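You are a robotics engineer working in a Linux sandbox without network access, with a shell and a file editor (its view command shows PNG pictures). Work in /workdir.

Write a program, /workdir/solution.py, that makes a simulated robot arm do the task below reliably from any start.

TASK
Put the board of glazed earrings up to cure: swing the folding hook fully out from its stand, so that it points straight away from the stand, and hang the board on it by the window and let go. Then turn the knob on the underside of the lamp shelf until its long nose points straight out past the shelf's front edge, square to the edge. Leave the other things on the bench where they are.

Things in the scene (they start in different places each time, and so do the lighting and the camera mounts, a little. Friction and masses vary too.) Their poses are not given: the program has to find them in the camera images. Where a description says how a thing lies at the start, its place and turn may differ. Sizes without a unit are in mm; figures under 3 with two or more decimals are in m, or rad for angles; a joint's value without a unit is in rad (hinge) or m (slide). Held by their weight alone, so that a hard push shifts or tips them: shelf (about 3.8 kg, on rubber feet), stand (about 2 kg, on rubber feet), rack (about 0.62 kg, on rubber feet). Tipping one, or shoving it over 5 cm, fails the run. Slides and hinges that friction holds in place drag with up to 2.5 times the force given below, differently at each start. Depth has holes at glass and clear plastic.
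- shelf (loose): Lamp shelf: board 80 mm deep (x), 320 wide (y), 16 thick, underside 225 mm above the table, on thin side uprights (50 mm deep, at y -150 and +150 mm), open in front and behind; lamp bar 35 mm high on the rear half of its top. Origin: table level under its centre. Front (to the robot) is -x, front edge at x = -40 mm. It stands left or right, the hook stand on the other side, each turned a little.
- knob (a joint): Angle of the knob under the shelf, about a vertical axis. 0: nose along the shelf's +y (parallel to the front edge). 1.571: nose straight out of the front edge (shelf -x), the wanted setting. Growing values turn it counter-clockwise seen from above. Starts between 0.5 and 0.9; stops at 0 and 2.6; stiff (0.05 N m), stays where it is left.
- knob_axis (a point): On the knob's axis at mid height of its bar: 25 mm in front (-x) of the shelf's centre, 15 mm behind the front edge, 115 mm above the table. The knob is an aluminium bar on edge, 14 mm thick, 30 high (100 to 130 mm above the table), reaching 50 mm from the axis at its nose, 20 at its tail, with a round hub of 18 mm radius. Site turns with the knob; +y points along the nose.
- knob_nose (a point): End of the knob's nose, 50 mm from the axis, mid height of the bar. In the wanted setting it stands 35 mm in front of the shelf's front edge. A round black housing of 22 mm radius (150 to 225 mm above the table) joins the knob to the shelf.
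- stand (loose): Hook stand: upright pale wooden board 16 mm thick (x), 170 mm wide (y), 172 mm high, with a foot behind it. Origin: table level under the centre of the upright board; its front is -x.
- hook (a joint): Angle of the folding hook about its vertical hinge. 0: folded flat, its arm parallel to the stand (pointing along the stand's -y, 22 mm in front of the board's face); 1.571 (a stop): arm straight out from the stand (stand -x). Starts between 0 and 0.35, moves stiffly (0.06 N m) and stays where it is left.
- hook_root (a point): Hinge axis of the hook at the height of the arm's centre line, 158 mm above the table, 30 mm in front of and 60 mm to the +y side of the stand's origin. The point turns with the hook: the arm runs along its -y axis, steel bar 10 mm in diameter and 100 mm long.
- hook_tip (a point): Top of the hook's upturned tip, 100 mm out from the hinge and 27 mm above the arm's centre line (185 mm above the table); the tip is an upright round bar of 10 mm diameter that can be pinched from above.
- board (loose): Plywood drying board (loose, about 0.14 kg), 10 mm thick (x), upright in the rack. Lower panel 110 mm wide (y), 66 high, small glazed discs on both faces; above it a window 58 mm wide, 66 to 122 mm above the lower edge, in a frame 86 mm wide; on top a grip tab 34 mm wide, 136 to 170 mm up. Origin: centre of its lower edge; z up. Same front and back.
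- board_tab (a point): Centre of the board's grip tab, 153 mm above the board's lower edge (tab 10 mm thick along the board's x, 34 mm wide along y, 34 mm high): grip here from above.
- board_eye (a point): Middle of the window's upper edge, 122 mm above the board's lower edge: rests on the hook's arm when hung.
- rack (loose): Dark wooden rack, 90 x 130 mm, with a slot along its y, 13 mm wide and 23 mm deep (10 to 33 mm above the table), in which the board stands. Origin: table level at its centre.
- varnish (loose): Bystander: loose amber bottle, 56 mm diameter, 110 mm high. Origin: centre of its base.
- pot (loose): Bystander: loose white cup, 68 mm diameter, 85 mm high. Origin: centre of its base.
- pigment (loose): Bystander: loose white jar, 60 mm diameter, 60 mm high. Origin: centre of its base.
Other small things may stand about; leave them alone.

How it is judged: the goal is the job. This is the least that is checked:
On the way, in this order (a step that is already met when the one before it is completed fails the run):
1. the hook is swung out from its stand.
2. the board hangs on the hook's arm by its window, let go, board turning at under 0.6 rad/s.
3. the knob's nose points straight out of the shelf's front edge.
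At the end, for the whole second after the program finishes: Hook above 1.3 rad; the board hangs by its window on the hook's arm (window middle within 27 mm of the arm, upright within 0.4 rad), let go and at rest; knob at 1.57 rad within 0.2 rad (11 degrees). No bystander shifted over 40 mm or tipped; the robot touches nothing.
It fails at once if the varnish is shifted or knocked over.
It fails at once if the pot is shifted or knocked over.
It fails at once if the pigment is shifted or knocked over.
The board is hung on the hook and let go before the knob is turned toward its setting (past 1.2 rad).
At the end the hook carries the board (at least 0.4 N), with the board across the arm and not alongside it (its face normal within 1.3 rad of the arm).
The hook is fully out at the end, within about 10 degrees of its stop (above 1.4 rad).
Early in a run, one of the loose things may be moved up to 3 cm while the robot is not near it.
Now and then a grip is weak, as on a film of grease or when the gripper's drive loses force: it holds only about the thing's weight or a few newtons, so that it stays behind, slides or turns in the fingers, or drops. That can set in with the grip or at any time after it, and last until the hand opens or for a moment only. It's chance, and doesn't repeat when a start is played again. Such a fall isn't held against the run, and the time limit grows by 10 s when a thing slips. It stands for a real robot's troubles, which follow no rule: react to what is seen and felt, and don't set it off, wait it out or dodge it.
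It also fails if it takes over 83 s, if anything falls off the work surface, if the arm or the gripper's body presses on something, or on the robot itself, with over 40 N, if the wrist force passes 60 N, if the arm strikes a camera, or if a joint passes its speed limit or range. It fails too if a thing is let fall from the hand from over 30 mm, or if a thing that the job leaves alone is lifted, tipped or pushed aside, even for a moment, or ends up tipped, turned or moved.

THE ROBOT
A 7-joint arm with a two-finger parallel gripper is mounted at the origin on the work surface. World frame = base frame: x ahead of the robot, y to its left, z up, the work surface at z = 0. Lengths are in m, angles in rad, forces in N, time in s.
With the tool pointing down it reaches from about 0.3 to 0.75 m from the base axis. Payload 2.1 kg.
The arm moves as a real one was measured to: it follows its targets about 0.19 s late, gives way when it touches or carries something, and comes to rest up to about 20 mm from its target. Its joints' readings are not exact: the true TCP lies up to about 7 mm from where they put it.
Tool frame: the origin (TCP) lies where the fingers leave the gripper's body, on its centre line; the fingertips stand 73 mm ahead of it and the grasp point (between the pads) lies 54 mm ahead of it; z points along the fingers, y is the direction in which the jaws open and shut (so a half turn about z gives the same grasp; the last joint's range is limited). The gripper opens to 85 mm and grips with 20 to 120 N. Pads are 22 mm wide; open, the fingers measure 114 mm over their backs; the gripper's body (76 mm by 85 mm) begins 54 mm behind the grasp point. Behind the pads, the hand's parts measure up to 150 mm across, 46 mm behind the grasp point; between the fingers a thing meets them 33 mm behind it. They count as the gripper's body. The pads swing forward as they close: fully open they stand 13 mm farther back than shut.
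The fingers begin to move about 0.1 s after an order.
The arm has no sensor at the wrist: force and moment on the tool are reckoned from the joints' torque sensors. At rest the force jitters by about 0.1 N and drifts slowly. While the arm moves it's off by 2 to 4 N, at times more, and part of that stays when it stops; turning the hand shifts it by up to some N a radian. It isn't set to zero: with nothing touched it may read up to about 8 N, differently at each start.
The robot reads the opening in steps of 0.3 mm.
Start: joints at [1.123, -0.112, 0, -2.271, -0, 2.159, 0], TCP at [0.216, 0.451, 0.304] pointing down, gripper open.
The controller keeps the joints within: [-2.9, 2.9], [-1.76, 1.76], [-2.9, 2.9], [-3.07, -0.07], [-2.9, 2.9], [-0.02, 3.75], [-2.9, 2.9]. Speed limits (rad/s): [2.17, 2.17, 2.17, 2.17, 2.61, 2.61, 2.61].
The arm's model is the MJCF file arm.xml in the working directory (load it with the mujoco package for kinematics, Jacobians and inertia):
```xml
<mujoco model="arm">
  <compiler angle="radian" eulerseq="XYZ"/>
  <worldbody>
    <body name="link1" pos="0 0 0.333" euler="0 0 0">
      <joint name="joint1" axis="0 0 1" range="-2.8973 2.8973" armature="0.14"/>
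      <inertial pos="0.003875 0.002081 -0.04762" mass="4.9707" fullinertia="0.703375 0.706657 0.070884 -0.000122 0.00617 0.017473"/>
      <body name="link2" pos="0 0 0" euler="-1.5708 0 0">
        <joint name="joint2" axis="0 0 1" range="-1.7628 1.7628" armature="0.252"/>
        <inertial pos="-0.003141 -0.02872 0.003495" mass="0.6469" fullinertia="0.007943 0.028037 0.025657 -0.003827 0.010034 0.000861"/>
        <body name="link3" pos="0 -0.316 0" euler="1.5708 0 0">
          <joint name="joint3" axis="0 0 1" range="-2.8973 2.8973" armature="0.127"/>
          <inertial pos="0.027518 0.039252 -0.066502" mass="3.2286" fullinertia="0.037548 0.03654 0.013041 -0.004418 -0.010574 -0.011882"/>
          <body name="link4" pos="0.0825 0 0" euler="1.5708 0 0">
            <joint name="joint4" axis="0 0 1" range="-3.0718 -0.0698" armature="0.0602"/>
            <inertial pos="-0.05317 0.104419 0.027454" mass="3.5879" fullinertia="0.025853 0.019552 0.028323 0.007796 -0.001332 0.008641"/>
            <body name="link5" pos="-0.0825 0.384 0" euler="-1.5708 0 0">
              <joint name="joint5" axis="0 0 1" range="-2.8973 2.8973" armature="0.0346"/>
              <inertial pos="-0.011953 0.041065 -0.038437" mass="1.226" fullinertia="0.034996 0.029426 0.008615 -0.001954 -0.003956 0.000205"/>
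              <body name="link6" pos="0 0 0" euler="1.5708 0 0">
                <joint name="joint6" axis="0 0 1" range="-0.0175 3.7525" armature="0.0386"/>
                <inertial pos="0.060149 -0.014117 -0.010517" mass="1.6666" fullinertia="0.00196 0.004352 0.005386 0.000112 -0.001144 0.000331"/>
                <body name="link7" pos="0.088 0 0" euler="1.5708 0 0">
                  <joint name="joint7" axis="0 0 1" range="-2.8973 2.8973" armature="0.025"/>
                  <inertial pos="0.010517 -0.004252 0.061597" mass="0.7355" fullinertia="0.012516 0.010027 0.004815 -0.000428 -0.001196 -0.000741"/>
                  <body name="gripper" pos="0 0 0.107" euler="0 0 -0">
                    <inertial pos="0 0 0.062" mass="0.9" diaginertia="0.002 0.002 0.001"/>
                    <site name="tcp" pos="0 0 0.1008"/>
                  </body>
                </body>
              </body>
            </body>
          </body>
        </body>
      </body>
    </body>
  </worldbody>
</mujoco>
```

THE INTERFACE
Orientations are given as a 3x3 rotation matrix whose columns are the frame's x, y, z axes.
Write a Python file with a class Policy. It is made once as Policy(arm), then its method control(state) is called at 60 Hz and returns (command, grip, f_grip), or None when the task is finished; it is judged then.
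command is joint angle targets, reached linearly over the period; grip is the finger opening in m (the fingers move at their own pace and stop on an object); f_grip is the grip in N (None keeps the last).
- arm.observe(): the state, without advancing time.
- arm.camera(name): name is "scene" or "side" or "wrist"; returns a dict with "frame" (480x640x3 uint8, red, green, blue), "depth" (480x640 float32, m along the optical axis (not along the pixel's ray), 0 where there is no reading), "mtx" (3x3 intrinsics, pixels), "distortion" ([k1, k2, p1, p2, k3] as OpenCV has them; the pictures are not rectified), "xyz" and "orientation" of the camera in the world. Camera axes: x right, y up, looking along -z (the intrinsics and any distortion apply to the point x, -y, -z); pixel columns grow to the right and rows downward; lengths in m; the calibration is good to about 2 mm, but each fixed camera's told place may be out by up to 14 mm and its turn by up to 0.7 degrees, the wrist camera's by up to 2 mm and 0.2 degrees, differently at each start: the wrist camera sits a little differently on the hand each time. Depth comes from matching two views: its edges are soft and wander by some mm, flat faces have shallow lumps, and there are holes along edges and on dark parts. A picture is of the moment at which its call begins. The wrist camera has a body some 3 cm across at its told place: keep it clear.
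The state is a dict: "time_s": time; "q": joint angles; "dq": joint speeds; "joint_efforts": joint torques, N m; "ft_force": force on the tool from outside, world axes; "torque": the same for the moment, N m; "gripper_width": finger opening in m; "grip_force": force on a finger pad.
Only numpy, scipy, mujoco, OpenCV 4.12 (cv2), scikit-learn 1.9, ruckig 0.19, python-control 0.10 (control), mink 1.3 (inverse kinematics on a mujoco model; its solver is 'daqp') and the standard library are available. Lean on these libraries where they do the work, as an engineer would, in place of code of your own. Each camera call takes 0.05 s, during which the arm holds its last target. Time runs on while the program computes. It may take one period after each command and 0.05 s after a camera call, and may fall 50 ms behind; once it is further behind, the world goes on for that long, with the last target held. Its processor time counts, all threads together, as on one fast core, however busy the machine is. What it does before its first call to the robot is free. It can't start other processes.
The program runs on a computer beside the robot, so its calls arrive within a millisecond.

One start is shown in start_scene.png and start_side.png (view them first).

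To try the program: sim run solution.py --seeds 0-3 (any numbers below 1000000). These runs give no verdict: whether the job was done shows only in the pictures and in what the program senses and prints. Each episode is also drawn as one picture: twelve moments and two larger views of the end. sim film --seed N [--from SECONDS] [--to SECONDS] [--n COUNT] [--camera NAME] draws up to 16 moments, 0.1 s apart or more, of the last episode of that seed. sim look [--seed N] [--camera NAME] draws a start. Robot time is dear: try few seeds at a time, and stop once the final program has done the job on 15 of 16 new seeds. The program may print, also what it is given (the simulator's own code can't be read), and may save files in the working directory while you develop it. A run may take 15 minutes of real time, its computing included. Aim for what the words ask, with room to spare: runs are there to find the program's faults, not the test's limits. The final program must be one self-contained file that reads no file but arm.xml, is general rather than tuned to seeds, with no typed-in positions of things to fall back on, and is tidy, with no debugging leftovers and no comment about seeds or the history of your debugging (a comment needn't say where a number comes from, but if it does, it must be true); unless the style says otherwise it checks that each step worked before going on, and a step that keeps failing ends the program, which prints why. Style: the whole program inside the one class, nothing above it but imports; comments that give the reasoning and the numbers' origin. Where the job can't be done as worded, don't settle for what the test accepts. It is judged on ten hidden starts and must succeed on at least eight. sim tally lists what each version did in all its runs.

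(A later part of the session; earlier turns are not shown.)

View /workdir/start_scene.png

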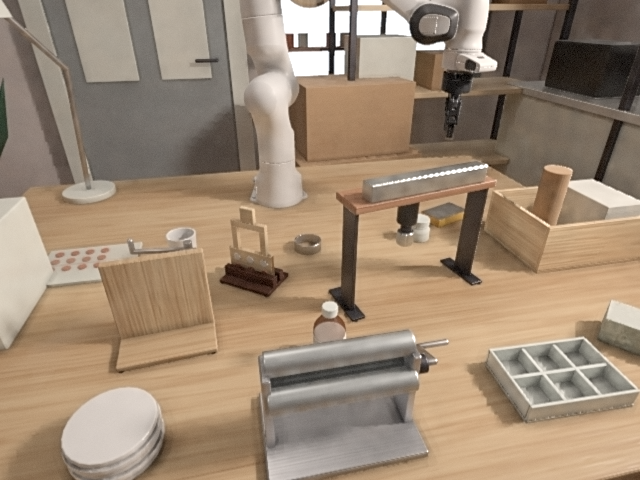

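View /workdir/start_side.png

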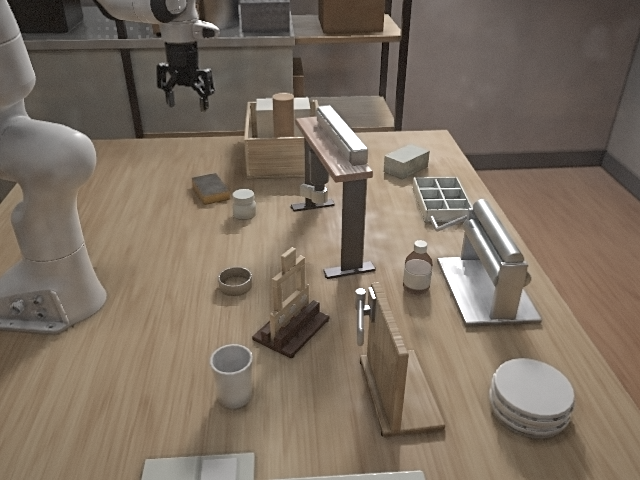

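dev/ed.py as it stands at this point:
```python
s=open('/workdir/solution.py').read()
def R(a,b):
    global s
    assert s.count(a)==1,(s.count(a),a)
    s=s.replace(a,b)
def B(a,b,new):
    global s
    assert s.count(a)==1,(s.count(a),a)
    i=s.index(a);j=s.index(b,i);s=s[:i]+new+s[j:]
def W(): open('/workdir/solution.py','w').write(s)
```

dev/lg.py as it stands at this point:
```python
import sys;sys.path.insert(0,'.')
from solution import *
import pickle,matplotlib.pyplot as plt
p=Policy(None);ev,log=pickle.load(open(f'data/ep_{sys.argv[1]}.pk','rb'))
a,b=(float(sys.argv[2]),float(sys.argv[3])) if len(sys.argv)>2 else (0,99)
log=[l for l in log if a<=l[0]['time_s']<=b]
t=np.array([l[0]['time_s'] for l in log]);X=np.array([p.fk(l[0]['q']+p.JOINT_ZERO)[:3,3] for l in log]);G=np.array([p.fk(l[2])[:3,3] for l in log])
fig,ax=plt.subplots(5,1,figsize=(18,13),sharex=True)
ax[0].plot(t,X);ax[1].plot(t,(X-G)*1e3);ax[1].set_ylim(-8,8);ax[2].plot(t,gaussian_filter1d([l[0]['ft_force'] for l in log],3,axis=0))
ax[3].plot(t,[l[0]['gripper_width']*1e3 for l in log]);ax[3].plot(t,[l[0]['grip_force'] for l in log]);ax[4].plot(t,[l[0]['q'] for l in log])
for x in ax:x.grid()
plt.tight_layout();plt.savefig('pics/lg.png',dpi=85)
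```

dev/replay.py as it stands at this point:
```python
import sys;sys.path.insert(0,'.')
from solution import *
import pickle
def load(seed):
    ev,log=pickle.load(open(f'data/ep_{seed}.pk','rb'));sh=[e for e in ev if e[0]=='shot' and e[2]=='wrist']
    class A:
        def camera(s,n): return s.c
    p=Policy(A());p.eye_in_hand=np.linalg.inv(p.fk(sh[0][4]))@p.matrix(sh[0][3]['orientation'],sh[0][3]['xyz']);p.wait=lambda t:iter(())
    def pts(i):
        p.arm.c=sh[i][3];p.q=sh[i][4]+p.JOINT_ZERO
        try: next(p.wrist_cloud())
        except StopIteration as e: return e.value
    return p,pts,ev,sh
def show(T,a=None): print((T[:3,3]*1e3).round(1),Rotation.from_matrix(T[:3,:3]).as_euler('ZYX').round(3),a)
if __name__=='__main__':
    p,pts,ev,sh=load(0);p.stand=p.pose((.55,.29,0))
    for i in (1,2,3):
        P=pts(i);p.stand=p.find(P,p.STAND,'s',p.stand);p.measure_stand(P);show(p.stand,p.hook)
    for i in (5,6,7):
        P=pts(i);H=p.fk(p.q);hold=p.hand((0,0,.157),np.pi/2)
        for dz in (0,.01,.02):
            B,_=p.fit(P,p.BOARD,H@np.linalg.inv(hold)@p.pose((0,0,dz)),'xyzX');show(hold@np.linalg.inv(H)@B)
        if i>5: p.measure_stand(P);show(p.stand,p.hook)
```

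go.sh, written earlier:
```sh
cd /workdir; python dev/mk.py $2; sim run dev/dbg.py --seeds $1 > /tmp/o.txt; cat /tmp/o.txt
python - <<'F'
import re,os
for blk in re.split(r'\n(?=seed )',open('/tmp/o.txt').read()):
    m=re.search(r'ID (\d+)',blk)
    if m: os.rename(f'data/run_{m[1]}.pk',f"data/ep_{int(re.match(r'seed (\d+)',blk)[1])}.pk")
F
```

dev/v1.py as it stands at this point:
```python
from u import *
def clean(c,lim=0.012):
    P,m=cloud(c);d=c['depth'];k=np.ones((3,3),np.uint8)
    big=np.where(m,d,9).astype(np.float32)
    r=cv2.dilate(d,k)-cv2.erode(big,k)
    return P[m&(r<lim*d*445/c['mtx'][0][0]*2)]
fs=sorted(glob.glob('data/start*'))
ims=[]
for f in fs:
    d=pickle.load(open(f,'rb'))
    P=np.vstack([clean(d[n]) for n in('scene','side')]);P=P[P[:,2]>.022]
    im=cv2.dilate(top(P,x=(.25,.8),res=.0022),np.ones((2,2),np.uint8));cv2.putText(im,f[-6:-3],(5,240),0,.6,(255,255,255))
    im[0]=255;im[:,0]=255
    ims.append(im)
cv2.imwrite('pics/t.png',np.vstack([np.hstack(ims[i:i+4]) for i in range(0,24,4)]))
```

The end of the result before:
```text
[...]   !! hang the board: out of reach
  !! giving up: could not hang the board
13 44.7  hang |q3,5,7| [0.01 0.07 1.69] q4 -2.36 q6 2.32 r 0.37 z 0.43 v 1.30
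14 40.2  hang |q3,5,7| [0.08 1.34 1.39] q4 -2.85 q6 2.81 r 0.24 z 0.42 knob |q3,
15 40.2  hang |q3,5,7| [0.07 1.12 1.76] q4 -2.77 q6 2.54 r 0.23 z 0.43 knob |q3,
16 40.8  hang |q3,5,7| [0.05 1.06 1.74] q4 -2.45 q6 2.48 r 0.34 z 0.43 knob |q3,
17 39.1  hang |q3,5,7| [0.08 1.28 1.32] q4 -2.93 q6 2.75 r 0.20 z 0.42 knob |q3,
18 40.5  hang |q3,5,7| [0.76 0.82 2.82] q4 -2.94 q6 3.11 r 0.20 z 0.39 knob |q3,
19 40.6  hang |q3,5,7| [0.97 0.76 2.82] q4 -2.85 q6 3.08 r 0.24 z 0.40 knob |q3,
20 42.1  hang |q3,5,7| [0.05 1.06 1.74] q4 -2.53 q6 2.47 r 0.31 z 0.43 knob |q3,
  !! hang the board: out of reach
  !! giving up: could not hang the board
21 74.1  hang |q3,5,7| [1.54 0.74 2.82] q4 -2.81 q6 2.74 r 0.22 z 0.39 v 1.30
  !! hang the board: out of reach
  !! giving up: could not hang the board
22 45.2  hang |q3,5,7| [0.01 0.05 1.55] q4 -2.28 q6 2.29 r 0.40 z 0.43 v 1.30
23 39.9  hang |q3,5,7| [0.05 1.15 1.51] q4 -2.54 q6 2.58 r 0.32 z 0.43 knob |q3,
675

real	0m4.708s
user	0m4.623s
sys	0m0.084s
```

```bash
cd /workdir; cat > dev/e4.py <<'E'
from ed import *
R("for lean in (0.0, 0.45, 0.75):\n            way = np.array(self.threading(lean))\n","""for lean in (0.0, 0.3, 0.5, 0.7):
            way = np.array(self.threading(lean))
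            try:
                self.plan([self.on_hook(*w) for w in way], self.goal, self.FAST, 0.04)
            except self.Setback:
                continue
""")
R("        return max(room, key=room.get)\n","""        if not room:
            raise self.Setback("the hook is out of reach")
        lean = max(room, key=room.get)
        self.say(f"threading at a lean of {lean} rad, {min(room[lean], 0.1) * 1000:.0f} mm to spare")
        return lean
""")
W()
E
python dev/e4.py; bash dev/go.sh 1-3
```

```text
seed 1: ran (48.48 s, 0.68 s of it while the program computed)
  peaks (forces smoothed over 0.04 s; joint_speed as a share of its limit): {'wrist_N': 8.13, 'joint_speed': 0.56}
  printed:
          2.8 STAND xyzZa [ 5.42e+02 -1.98e+02  2.00e-01] [-0.042  0.     0.   ] 0.074 moved [-0.   3.3 -0. ] cov 0.8
          3.9 STAND xyzZa [ 542.6 -197.2    0. ] [-0.042  0.     0.   ] 0.075 moved [-0.   3.9  0.1] cov 0.67
          5.1 STAND xyzZa [ 5.424e+02 -1.971e+02  1.000e-01] [-0.041  0.     0.   ] 0.074 moved [-0.   5.7  0.3] cov 0.75
          11.5 STAND xyzZa [ 5.420e+02 -1.961e+02  1.000e-01] [-0.046  0.     0.   ] 1.558 moved [ 0. -0.  0.] cov 0.86
     11.5 s  hook out at 1.56 rad
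          13.3 BOARD xyzYZ [454.5  80.6  10.4] [-0.26   0.004 -0.   ] None moved [-0.4  0.1  0.4] cov 1.0
     17.6 s  hang the board: the board slipped out
          21.2 BOARD xyzYZ [455.9  80.3  10.2] [-0.256  0.001  0.   ] None moved [-0.1  0.1  0.2] cov 1.0
          25.5 BOARD yzX [455.7  79.2  41.9] [-0.253  0.004  0.001] None moved [ 0.  -0.7 -0.3] cov 0.35
          25.5 BOARD yzX [455.7  79.2  41.9] [-0.253  0.004  0.001] None moved [ 0.  -0.7 11.7] cov 0.35
          25.5 BOARD yzX [455.7  79.2  41.9] [-0.253  0.004  0.001] None moved [ 0.  -0.7 23.7] cov 0.35
     25.5 s  threading at a lean of 0.0 rad, 57 mm to spare
          27.5 BOARD yzX [ 386.1 -130.5  160.6] [-0.035 -0.    -0.004] None moved [-0.  -0.4 -0.3] cov 0.3
          27.5 BOARD yzX [ 386.1 -130.5  160.6] [-0.035 -0.    -0.004] None moved [ 0.  -0.4 11.7] cov 0.3
          27.5 BOARD yzX [ 386.1 -130.5  160.6] [-0.035 -0.    -0.004] None moved [-0.  -0.3 23.7] cov 0.3
          27.5 STAND xyzZa [ 5.405e+02 -1.995e+02 -5.000e-01] [-0.047  0.     0.   ] 1.577 moved [ 0.1 -0.   0.1] cov 0.86
          28.8 BOARD yzX [ 385.3 -131.2   76. ] [-0.051 -0.     0.   ] None moved [0.  0.2 0.1] cov 0.35
          28.8 BOARD yzX [ 385.3 -131.2   76. ] [-0.051 -0.     0.   ] None moved [ 0.   0.2 12.1] cov 0.35
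          28.8 BOARD yzX [ 385.3 -131.2   76. ] [-0.051 -0.     0.   ] None moved [ 0.   0.2 24.1] cov 0.35
          28.8 STAND xyzZa [ 540.6 -199.2   -0.6] [-0.045  0.     0.   ] 1.577 moved [ 0.  -0.2  0.4] cov 0.84
          30.5 BOARD yzX [ 458.6 -136.    75.4] [-0.051 -0.    -0.002] None moved [ 0.  -0.1  0.2] cov 0.32
          30.5 BOARD yzX [ 458.6 -136.    75.4] [-0.051 -0.    -0.002] None moved [ 0.  -0.1 12.2] cov 0.32
          30.5 BOARD yzX [ 458.6 -136.    75.4] [-0.051 -0.    -0.002] None moved [ 0.  -0.1 24.2] cov 0.32
          35.8 BOARD xyzXYZ [ 459.7 -132.3   41.1] [-0.046  0.001  0.019] None moved [ 1.   3.4 -0.6] cov 1.0
     35.8 s  board hangs 54 mm out, -0 mm off centre
          38.7 SHELF xyzZa [5.118e+02 3.258e+02 1.000e-01] [0.654 0.    0.   ] 0.666 moved [ 0.1 -0.   0.2] cov 0.39
     44.5 s  turn the knob: the hand ran into something
          47.0 SHELF xyzZa [5.118e+02 3.256e+02 1.000e-01] [0.657 0.    0.   ] 1.51 moved [-0.  -0.   0.3] cov 0.39
     47.0 s  knob at 1.51 rad
     47.0 s  done
    ID 1799223417265605137
seed 2: ran (39.33 s, 0.57 s of it while the program computed)
  peaks (forces smoothed over 0.04 s; joint_speed as a share of its limit): {'wrist_N': 7.55, 'joint_speed': 0.6}
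  printed:
          2.1 STAND xyzZa [ 5.694e+02  1.986e+02 -2.000e-01] [-0.184  0.     0.   ] 0.138 moved [-0.   3.3  0.1] cov 0.8
          3.2 STAND xyzZa [ 5.701e+02  1.973e+02 -3.000e-01] [-0.185  0.     0.   ] 0.141 moved [-0.1  3.9  0.1] cov 0.64
          4.3 STAND xyzZa [ 5.700e+02  1.973e+02 -4.000e-01] [-0.186  0.     0.   ] 0.139 moved [-0.1  1.6  0.1] cov 0.73
          10.6 STAND xyzZa [ 5.695e+02  1.989e+02 -2.000e-01] [-0.192  0.     0.   ] 1.556 moved [-0.  -0.   0.1] cov 0.86
     10.6 s  hook out at 1.56 rad
          12.1 BOARD xyzYZ [452.1  13.   10.1] [-0.256  0.007 -0.   ] None moved [-0.6  0.6  0.1] cov 1.0
          16.6 BOARD yzX [450.9  12.6  40.7] [-0.259  0.012 -0.002] None moved [ 0.  -1.3 -1.1] cov 0.35
          16.6 BOARD yzX [450.9  12.6  40.7] [-0.259  0.012 -0.002] None moved [ 0.  -1.3 10.9] cov 0.35
          16.6 BOARD yzX [450.9  12.6  40.7] [-0.259  0.012 -0.002] None moved [ 0.  -1.3 22.9] cov 0.35
     16.6 s  threading at a lean of 0.0 rad, 100 mm to spare
          18.8 BOARD yzX [424.2 286.7 160. ] [-0.175  0.002  0.001] None moved [ 0.  -0.  -0.3] cov 0.35
          18.8 BOARD yzX [424.2 286.7 160. ] [-0.175  0.002  0.001] None moved [ 0.  -0.  11.7] cov 0.35
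          18.8 BOARD yzX [424.2 286.7 160. ] [-0.175  0.002  0.001] None moved [-0.  -0.  23.7] cov 0.35
          18.8 STAND xyzZa [564.8 197.9  -0.6] [-0.193  0.     0.   ] 1.569 moved [ 0.  -0.8  0. ] cov 0.86
          20.1 BOARD yzX [421.1 287.6  76.1] [-0.191  0.001  0.004] None moved [0.  0.4 0.2] cov 0.35
          20.1 BOARD yzX [421.1 287.6  76.1] [-0.191  0.001  0.004] None moved [ 0.   0.4 12.2] cov 0.35
          20.1 BOARD yzX [421.1 287.6  76.1] [-0.191  0.001  0.004] None moved [ 0.   0.4 24.2] cov 0.35
          20.1 STAND xyzZa [564.8 198.4  -1.1] [-0.191  0.     0.   ] 1.563 moved [0.  0.4 1.3] cov 0.8
          21.8 BOARD yzX [493.6 272.3  74.8] [-0.183 -0.003 -0.003] None moved [ 0.  -0.2 -0.1] cov 0.35
          21.8 BOARD yzX [493.6 272.3  74.8] [-0.183 -0.003 -0.003] None moved [ 0.  -0.2 11.9] cov 0.35
          21.8 BOARD yzX [493.6 272.3  74.8] [-0.183 -0.003 -0.003] None moved [ 0.  -0.2 23.9] cov 0.35
          27.2 BOARD xyzXYZ [494.8 275.5  41.1] [-0.185  0.003  0.016] None moved [ 1.2  3.3 -0.2] cov 1.0
     27.2 s  board hangs 53 mm out, -1 mm off centre
          30.8 SHELF xyzZa [ 5.291e+02 -2.789e+02  1.000e-01] [-0.258  0.     0.   ] 0.781 moved [-0.  -0.   0.4] cov 0.4
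          37.8 SHELF xyzZa [ 529.1 -279.1    0. ] [-0.259  0.     0.   ] 1.585 moved [-0.1 -0.1  0.4] cov 0.37
     37.8 s  knob at 1.58 rad
     37.8 s  done
    ID 1799223417337171713
seed 3: ran (42.29 s, 0.78 s of it while the program computed)
  peaks (forces smoothed over 0.04 s; joint_speed as a share of its limit): {'wrist_N': 4.45, 'joint_speed': 0.6}
  printed:
          3.1 STAND xyzZa [ 537.9 -352.4   -0.6] [-0.14  0.    0.  ] 0.248 moved [0.1 4.1 0.1] cov 0.82
          4.2 STAND xyzZa [ 5.385e+02 -3.525e+02 -3.000e-01] [-0.141  0.     0.   ] 0.248 moved [-0.   1.   0.1] cov 0.71
          5.4 STAND xyzZa [ 5.383e+02 -3.523e+02 -1.000e-01] [-0.142  0.     0.   ] 0.251 moved [0.  5.1 0.2] cov 0.71
          11.6 STAND xyzZa [ 5.380e+02 -3.513e+02 -5.000e-01] [-0.149  0.     0.   ] 1.561 moved [ 0. -0. -0.] cov 0.87
     11.6 s  hook out at 1.56 rad
          13.1 BOARD xyzYZ [548.5 -99.    9.2] [ 0.066  0.002 -0.   ] None moved [-0.2  0.4 -0.8] cov 1.0
          17.7 BOARD yzX [ 548.9 -101.1   40.1] [0.071 0.007 0.003] None moved [ 0.  -1.3 -0.1] cov 0.3
          17.7 BOARD yzX [ 548.9 -101.1   40.1] [0.071 0.007 0.003] None moved [ 0.  -1.3 11.9] cov 0.3
          17.7 BOARD yzX [ 548.9 -101.1   40.1] [0.071 0.007 0.003] None moved [ 0.  -1.3 23.9] cov 0.3
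     17.7 s  threading at a lean of 0.5 rad, 14 mm to spare
          19.8 BOARD yzX [ 391.4 -269.3  157.6] [-0.144 -0.499  0.002] None moved [ 0.  -0.1  0.3] cov 0.32
          19.8 BOARD yzX [ 391.4 -269.3  157.6] [-0.144 -0.499  0.002] None moved [ 0.  -0.1 12.3] cov 0.32
          19.8 BOARD yzX [ 391.4 -269.3  157.6] [-0.144 -0.499  0.002] None moved [-0.  -0.1 24.3] cov 0.32
          19.8 STAND xyzZa [ 537.7 -355.7   -1.2] [-0.149  0.     0.   ] 1.565 moved [0.  0.3 0.2] cov 0.86
          21.1 BOARD yzX [ 432.8 -278.8   82. ] [-0.144 -0.499  0.004] None moved [ 0.   0.3 -0.1] cov 0.32
          21.1 BOARD yzX [ 432.8 -278.8   82. ] [-0.144 -0.499  0.004] None moved [-0.   0.4 11.9] cov 0.32
          21.1 BOARD yzX [ 432.8 -278.8   82. ] [-0.144 -0.499  0.004] None moved [ 0.   0.4 23.9] cov 0.32
          21.1 STAND xyzZa [ 5.377e+02 -3.555e+02 -5.000e-01] [-0.146  0.     0.   ] 1.577 moved [ 0.1 -0.3  0.5] cov 0.83
          23.3 BOARD yzX [ 463.4 -284.5   75. ] [-0.152 -0.001 -0.004] None moved [ 0.  -0.5 -0.1] cov 0.32
          23.3 BOARD yzX [ 463.4 -284.5   75. ] [-0.152 -0.001 -0.004] None moved [ 0.  -0.5 11.9] cov 0.32
          23.3 BOARD yzX [ 463.4 -284.5   75. ] [-0.152 -0.001 -0.004] None moved [-0.  -0.4 23.9] cov 0.32
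          28.6 BOARD xyzXYZ [ 463.8 -279.6   40.3] [-0.15   0.002  0.021] None moved [ 0.9  4.7 -1.3] cov 1.0
     28.6 s  board hangs 54 mm out, -2 mm off centre
          32.1 SHELF xyzZa [5.719e+02 2.374e+02 4.000e-01] [-0.245  0.     0.   ] 0.764 moved [-0.   0.   0.3] cov 0.39
          38.2 SHELF xyzZa [5.719e+02 2.374e+02 4.000e-01] [-0.24  0.    0.  ] 1.457 moved [-0.1 -0.   0. ] cov 0.39
     38.2 s  turn the knob: the knob stands at 1.46 rad
          40.8 SHELF xyzZa [5.718e+02 2.374e+02 3.000e-01] [-0.243  0.     0.   ] 1.574 moved [ 0.  -0.   0.1] cov 0.37
     40.8 s  knob at 1.57 rad
     40.8 s  done
    ID 1799223417356508882
seed 1 drawn, picture: /workdir/pics/film_38_1.png
seed 2 drawn, picture: /workdir/pics/film_38_2.png
seed 3 drawn, picture: /workdir/pics/film_38_3.png
3 run
```

```bash
cd /workdir; python dev/lg.py 1 36 48; python dev/ov.py 3 10,11,12,7,6,9;cat > dev/v5.py <<'E'
from replay import *
import matplotlib.pyplot as plt
fig,ax=plt.subplots(2,4,figsize=(20,11))
for k,(sd,i) in enumerate([(3,-3),(3,-2),(3,-1),(1,-1)]):
    p,pts,ev,sh=load(sd);P=pts(i);T,a=[e for e in ev if e[0]=='fit' and e[2]=='SHELF'][i][3]
    L=p.apply(np.linalg.inv(T),P);L=L[(abs(L[:,1])<.07)&(abs(L[:,0])<.1)&(L[:,2]>.08)&(L[:,2]<.148)]
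    ax[0,k].scatter(L[:,1],L[:,0],c=L[:,2],s=5,cmap='turbo');ax[0,k].set_aspect(1);ax[0,k].grid()
    C=p.apply(p.joint_frame(p.SHELF,np.eye(4),a),np.array([[7,50,0],[-7,50,0],[-7,-20,0],[7,-20,0],[7,50,0]])/1e3);ax[0,k].plot(C[:,1],C[:,0],'k')
    ax[1,k].scatter(L[:,0],L[:,2],c=L[:,1],s=5,cmap='turbo');ax[1,k].set_aspect(1)
plt.tight_layout();plt.savefig('pics/t.png',dpi=80)
E
python dev/v5.py
```

View /workdir/pics/lg.png

View /workdir/pics/t.png

View /workdir/pics/film_38_3.png

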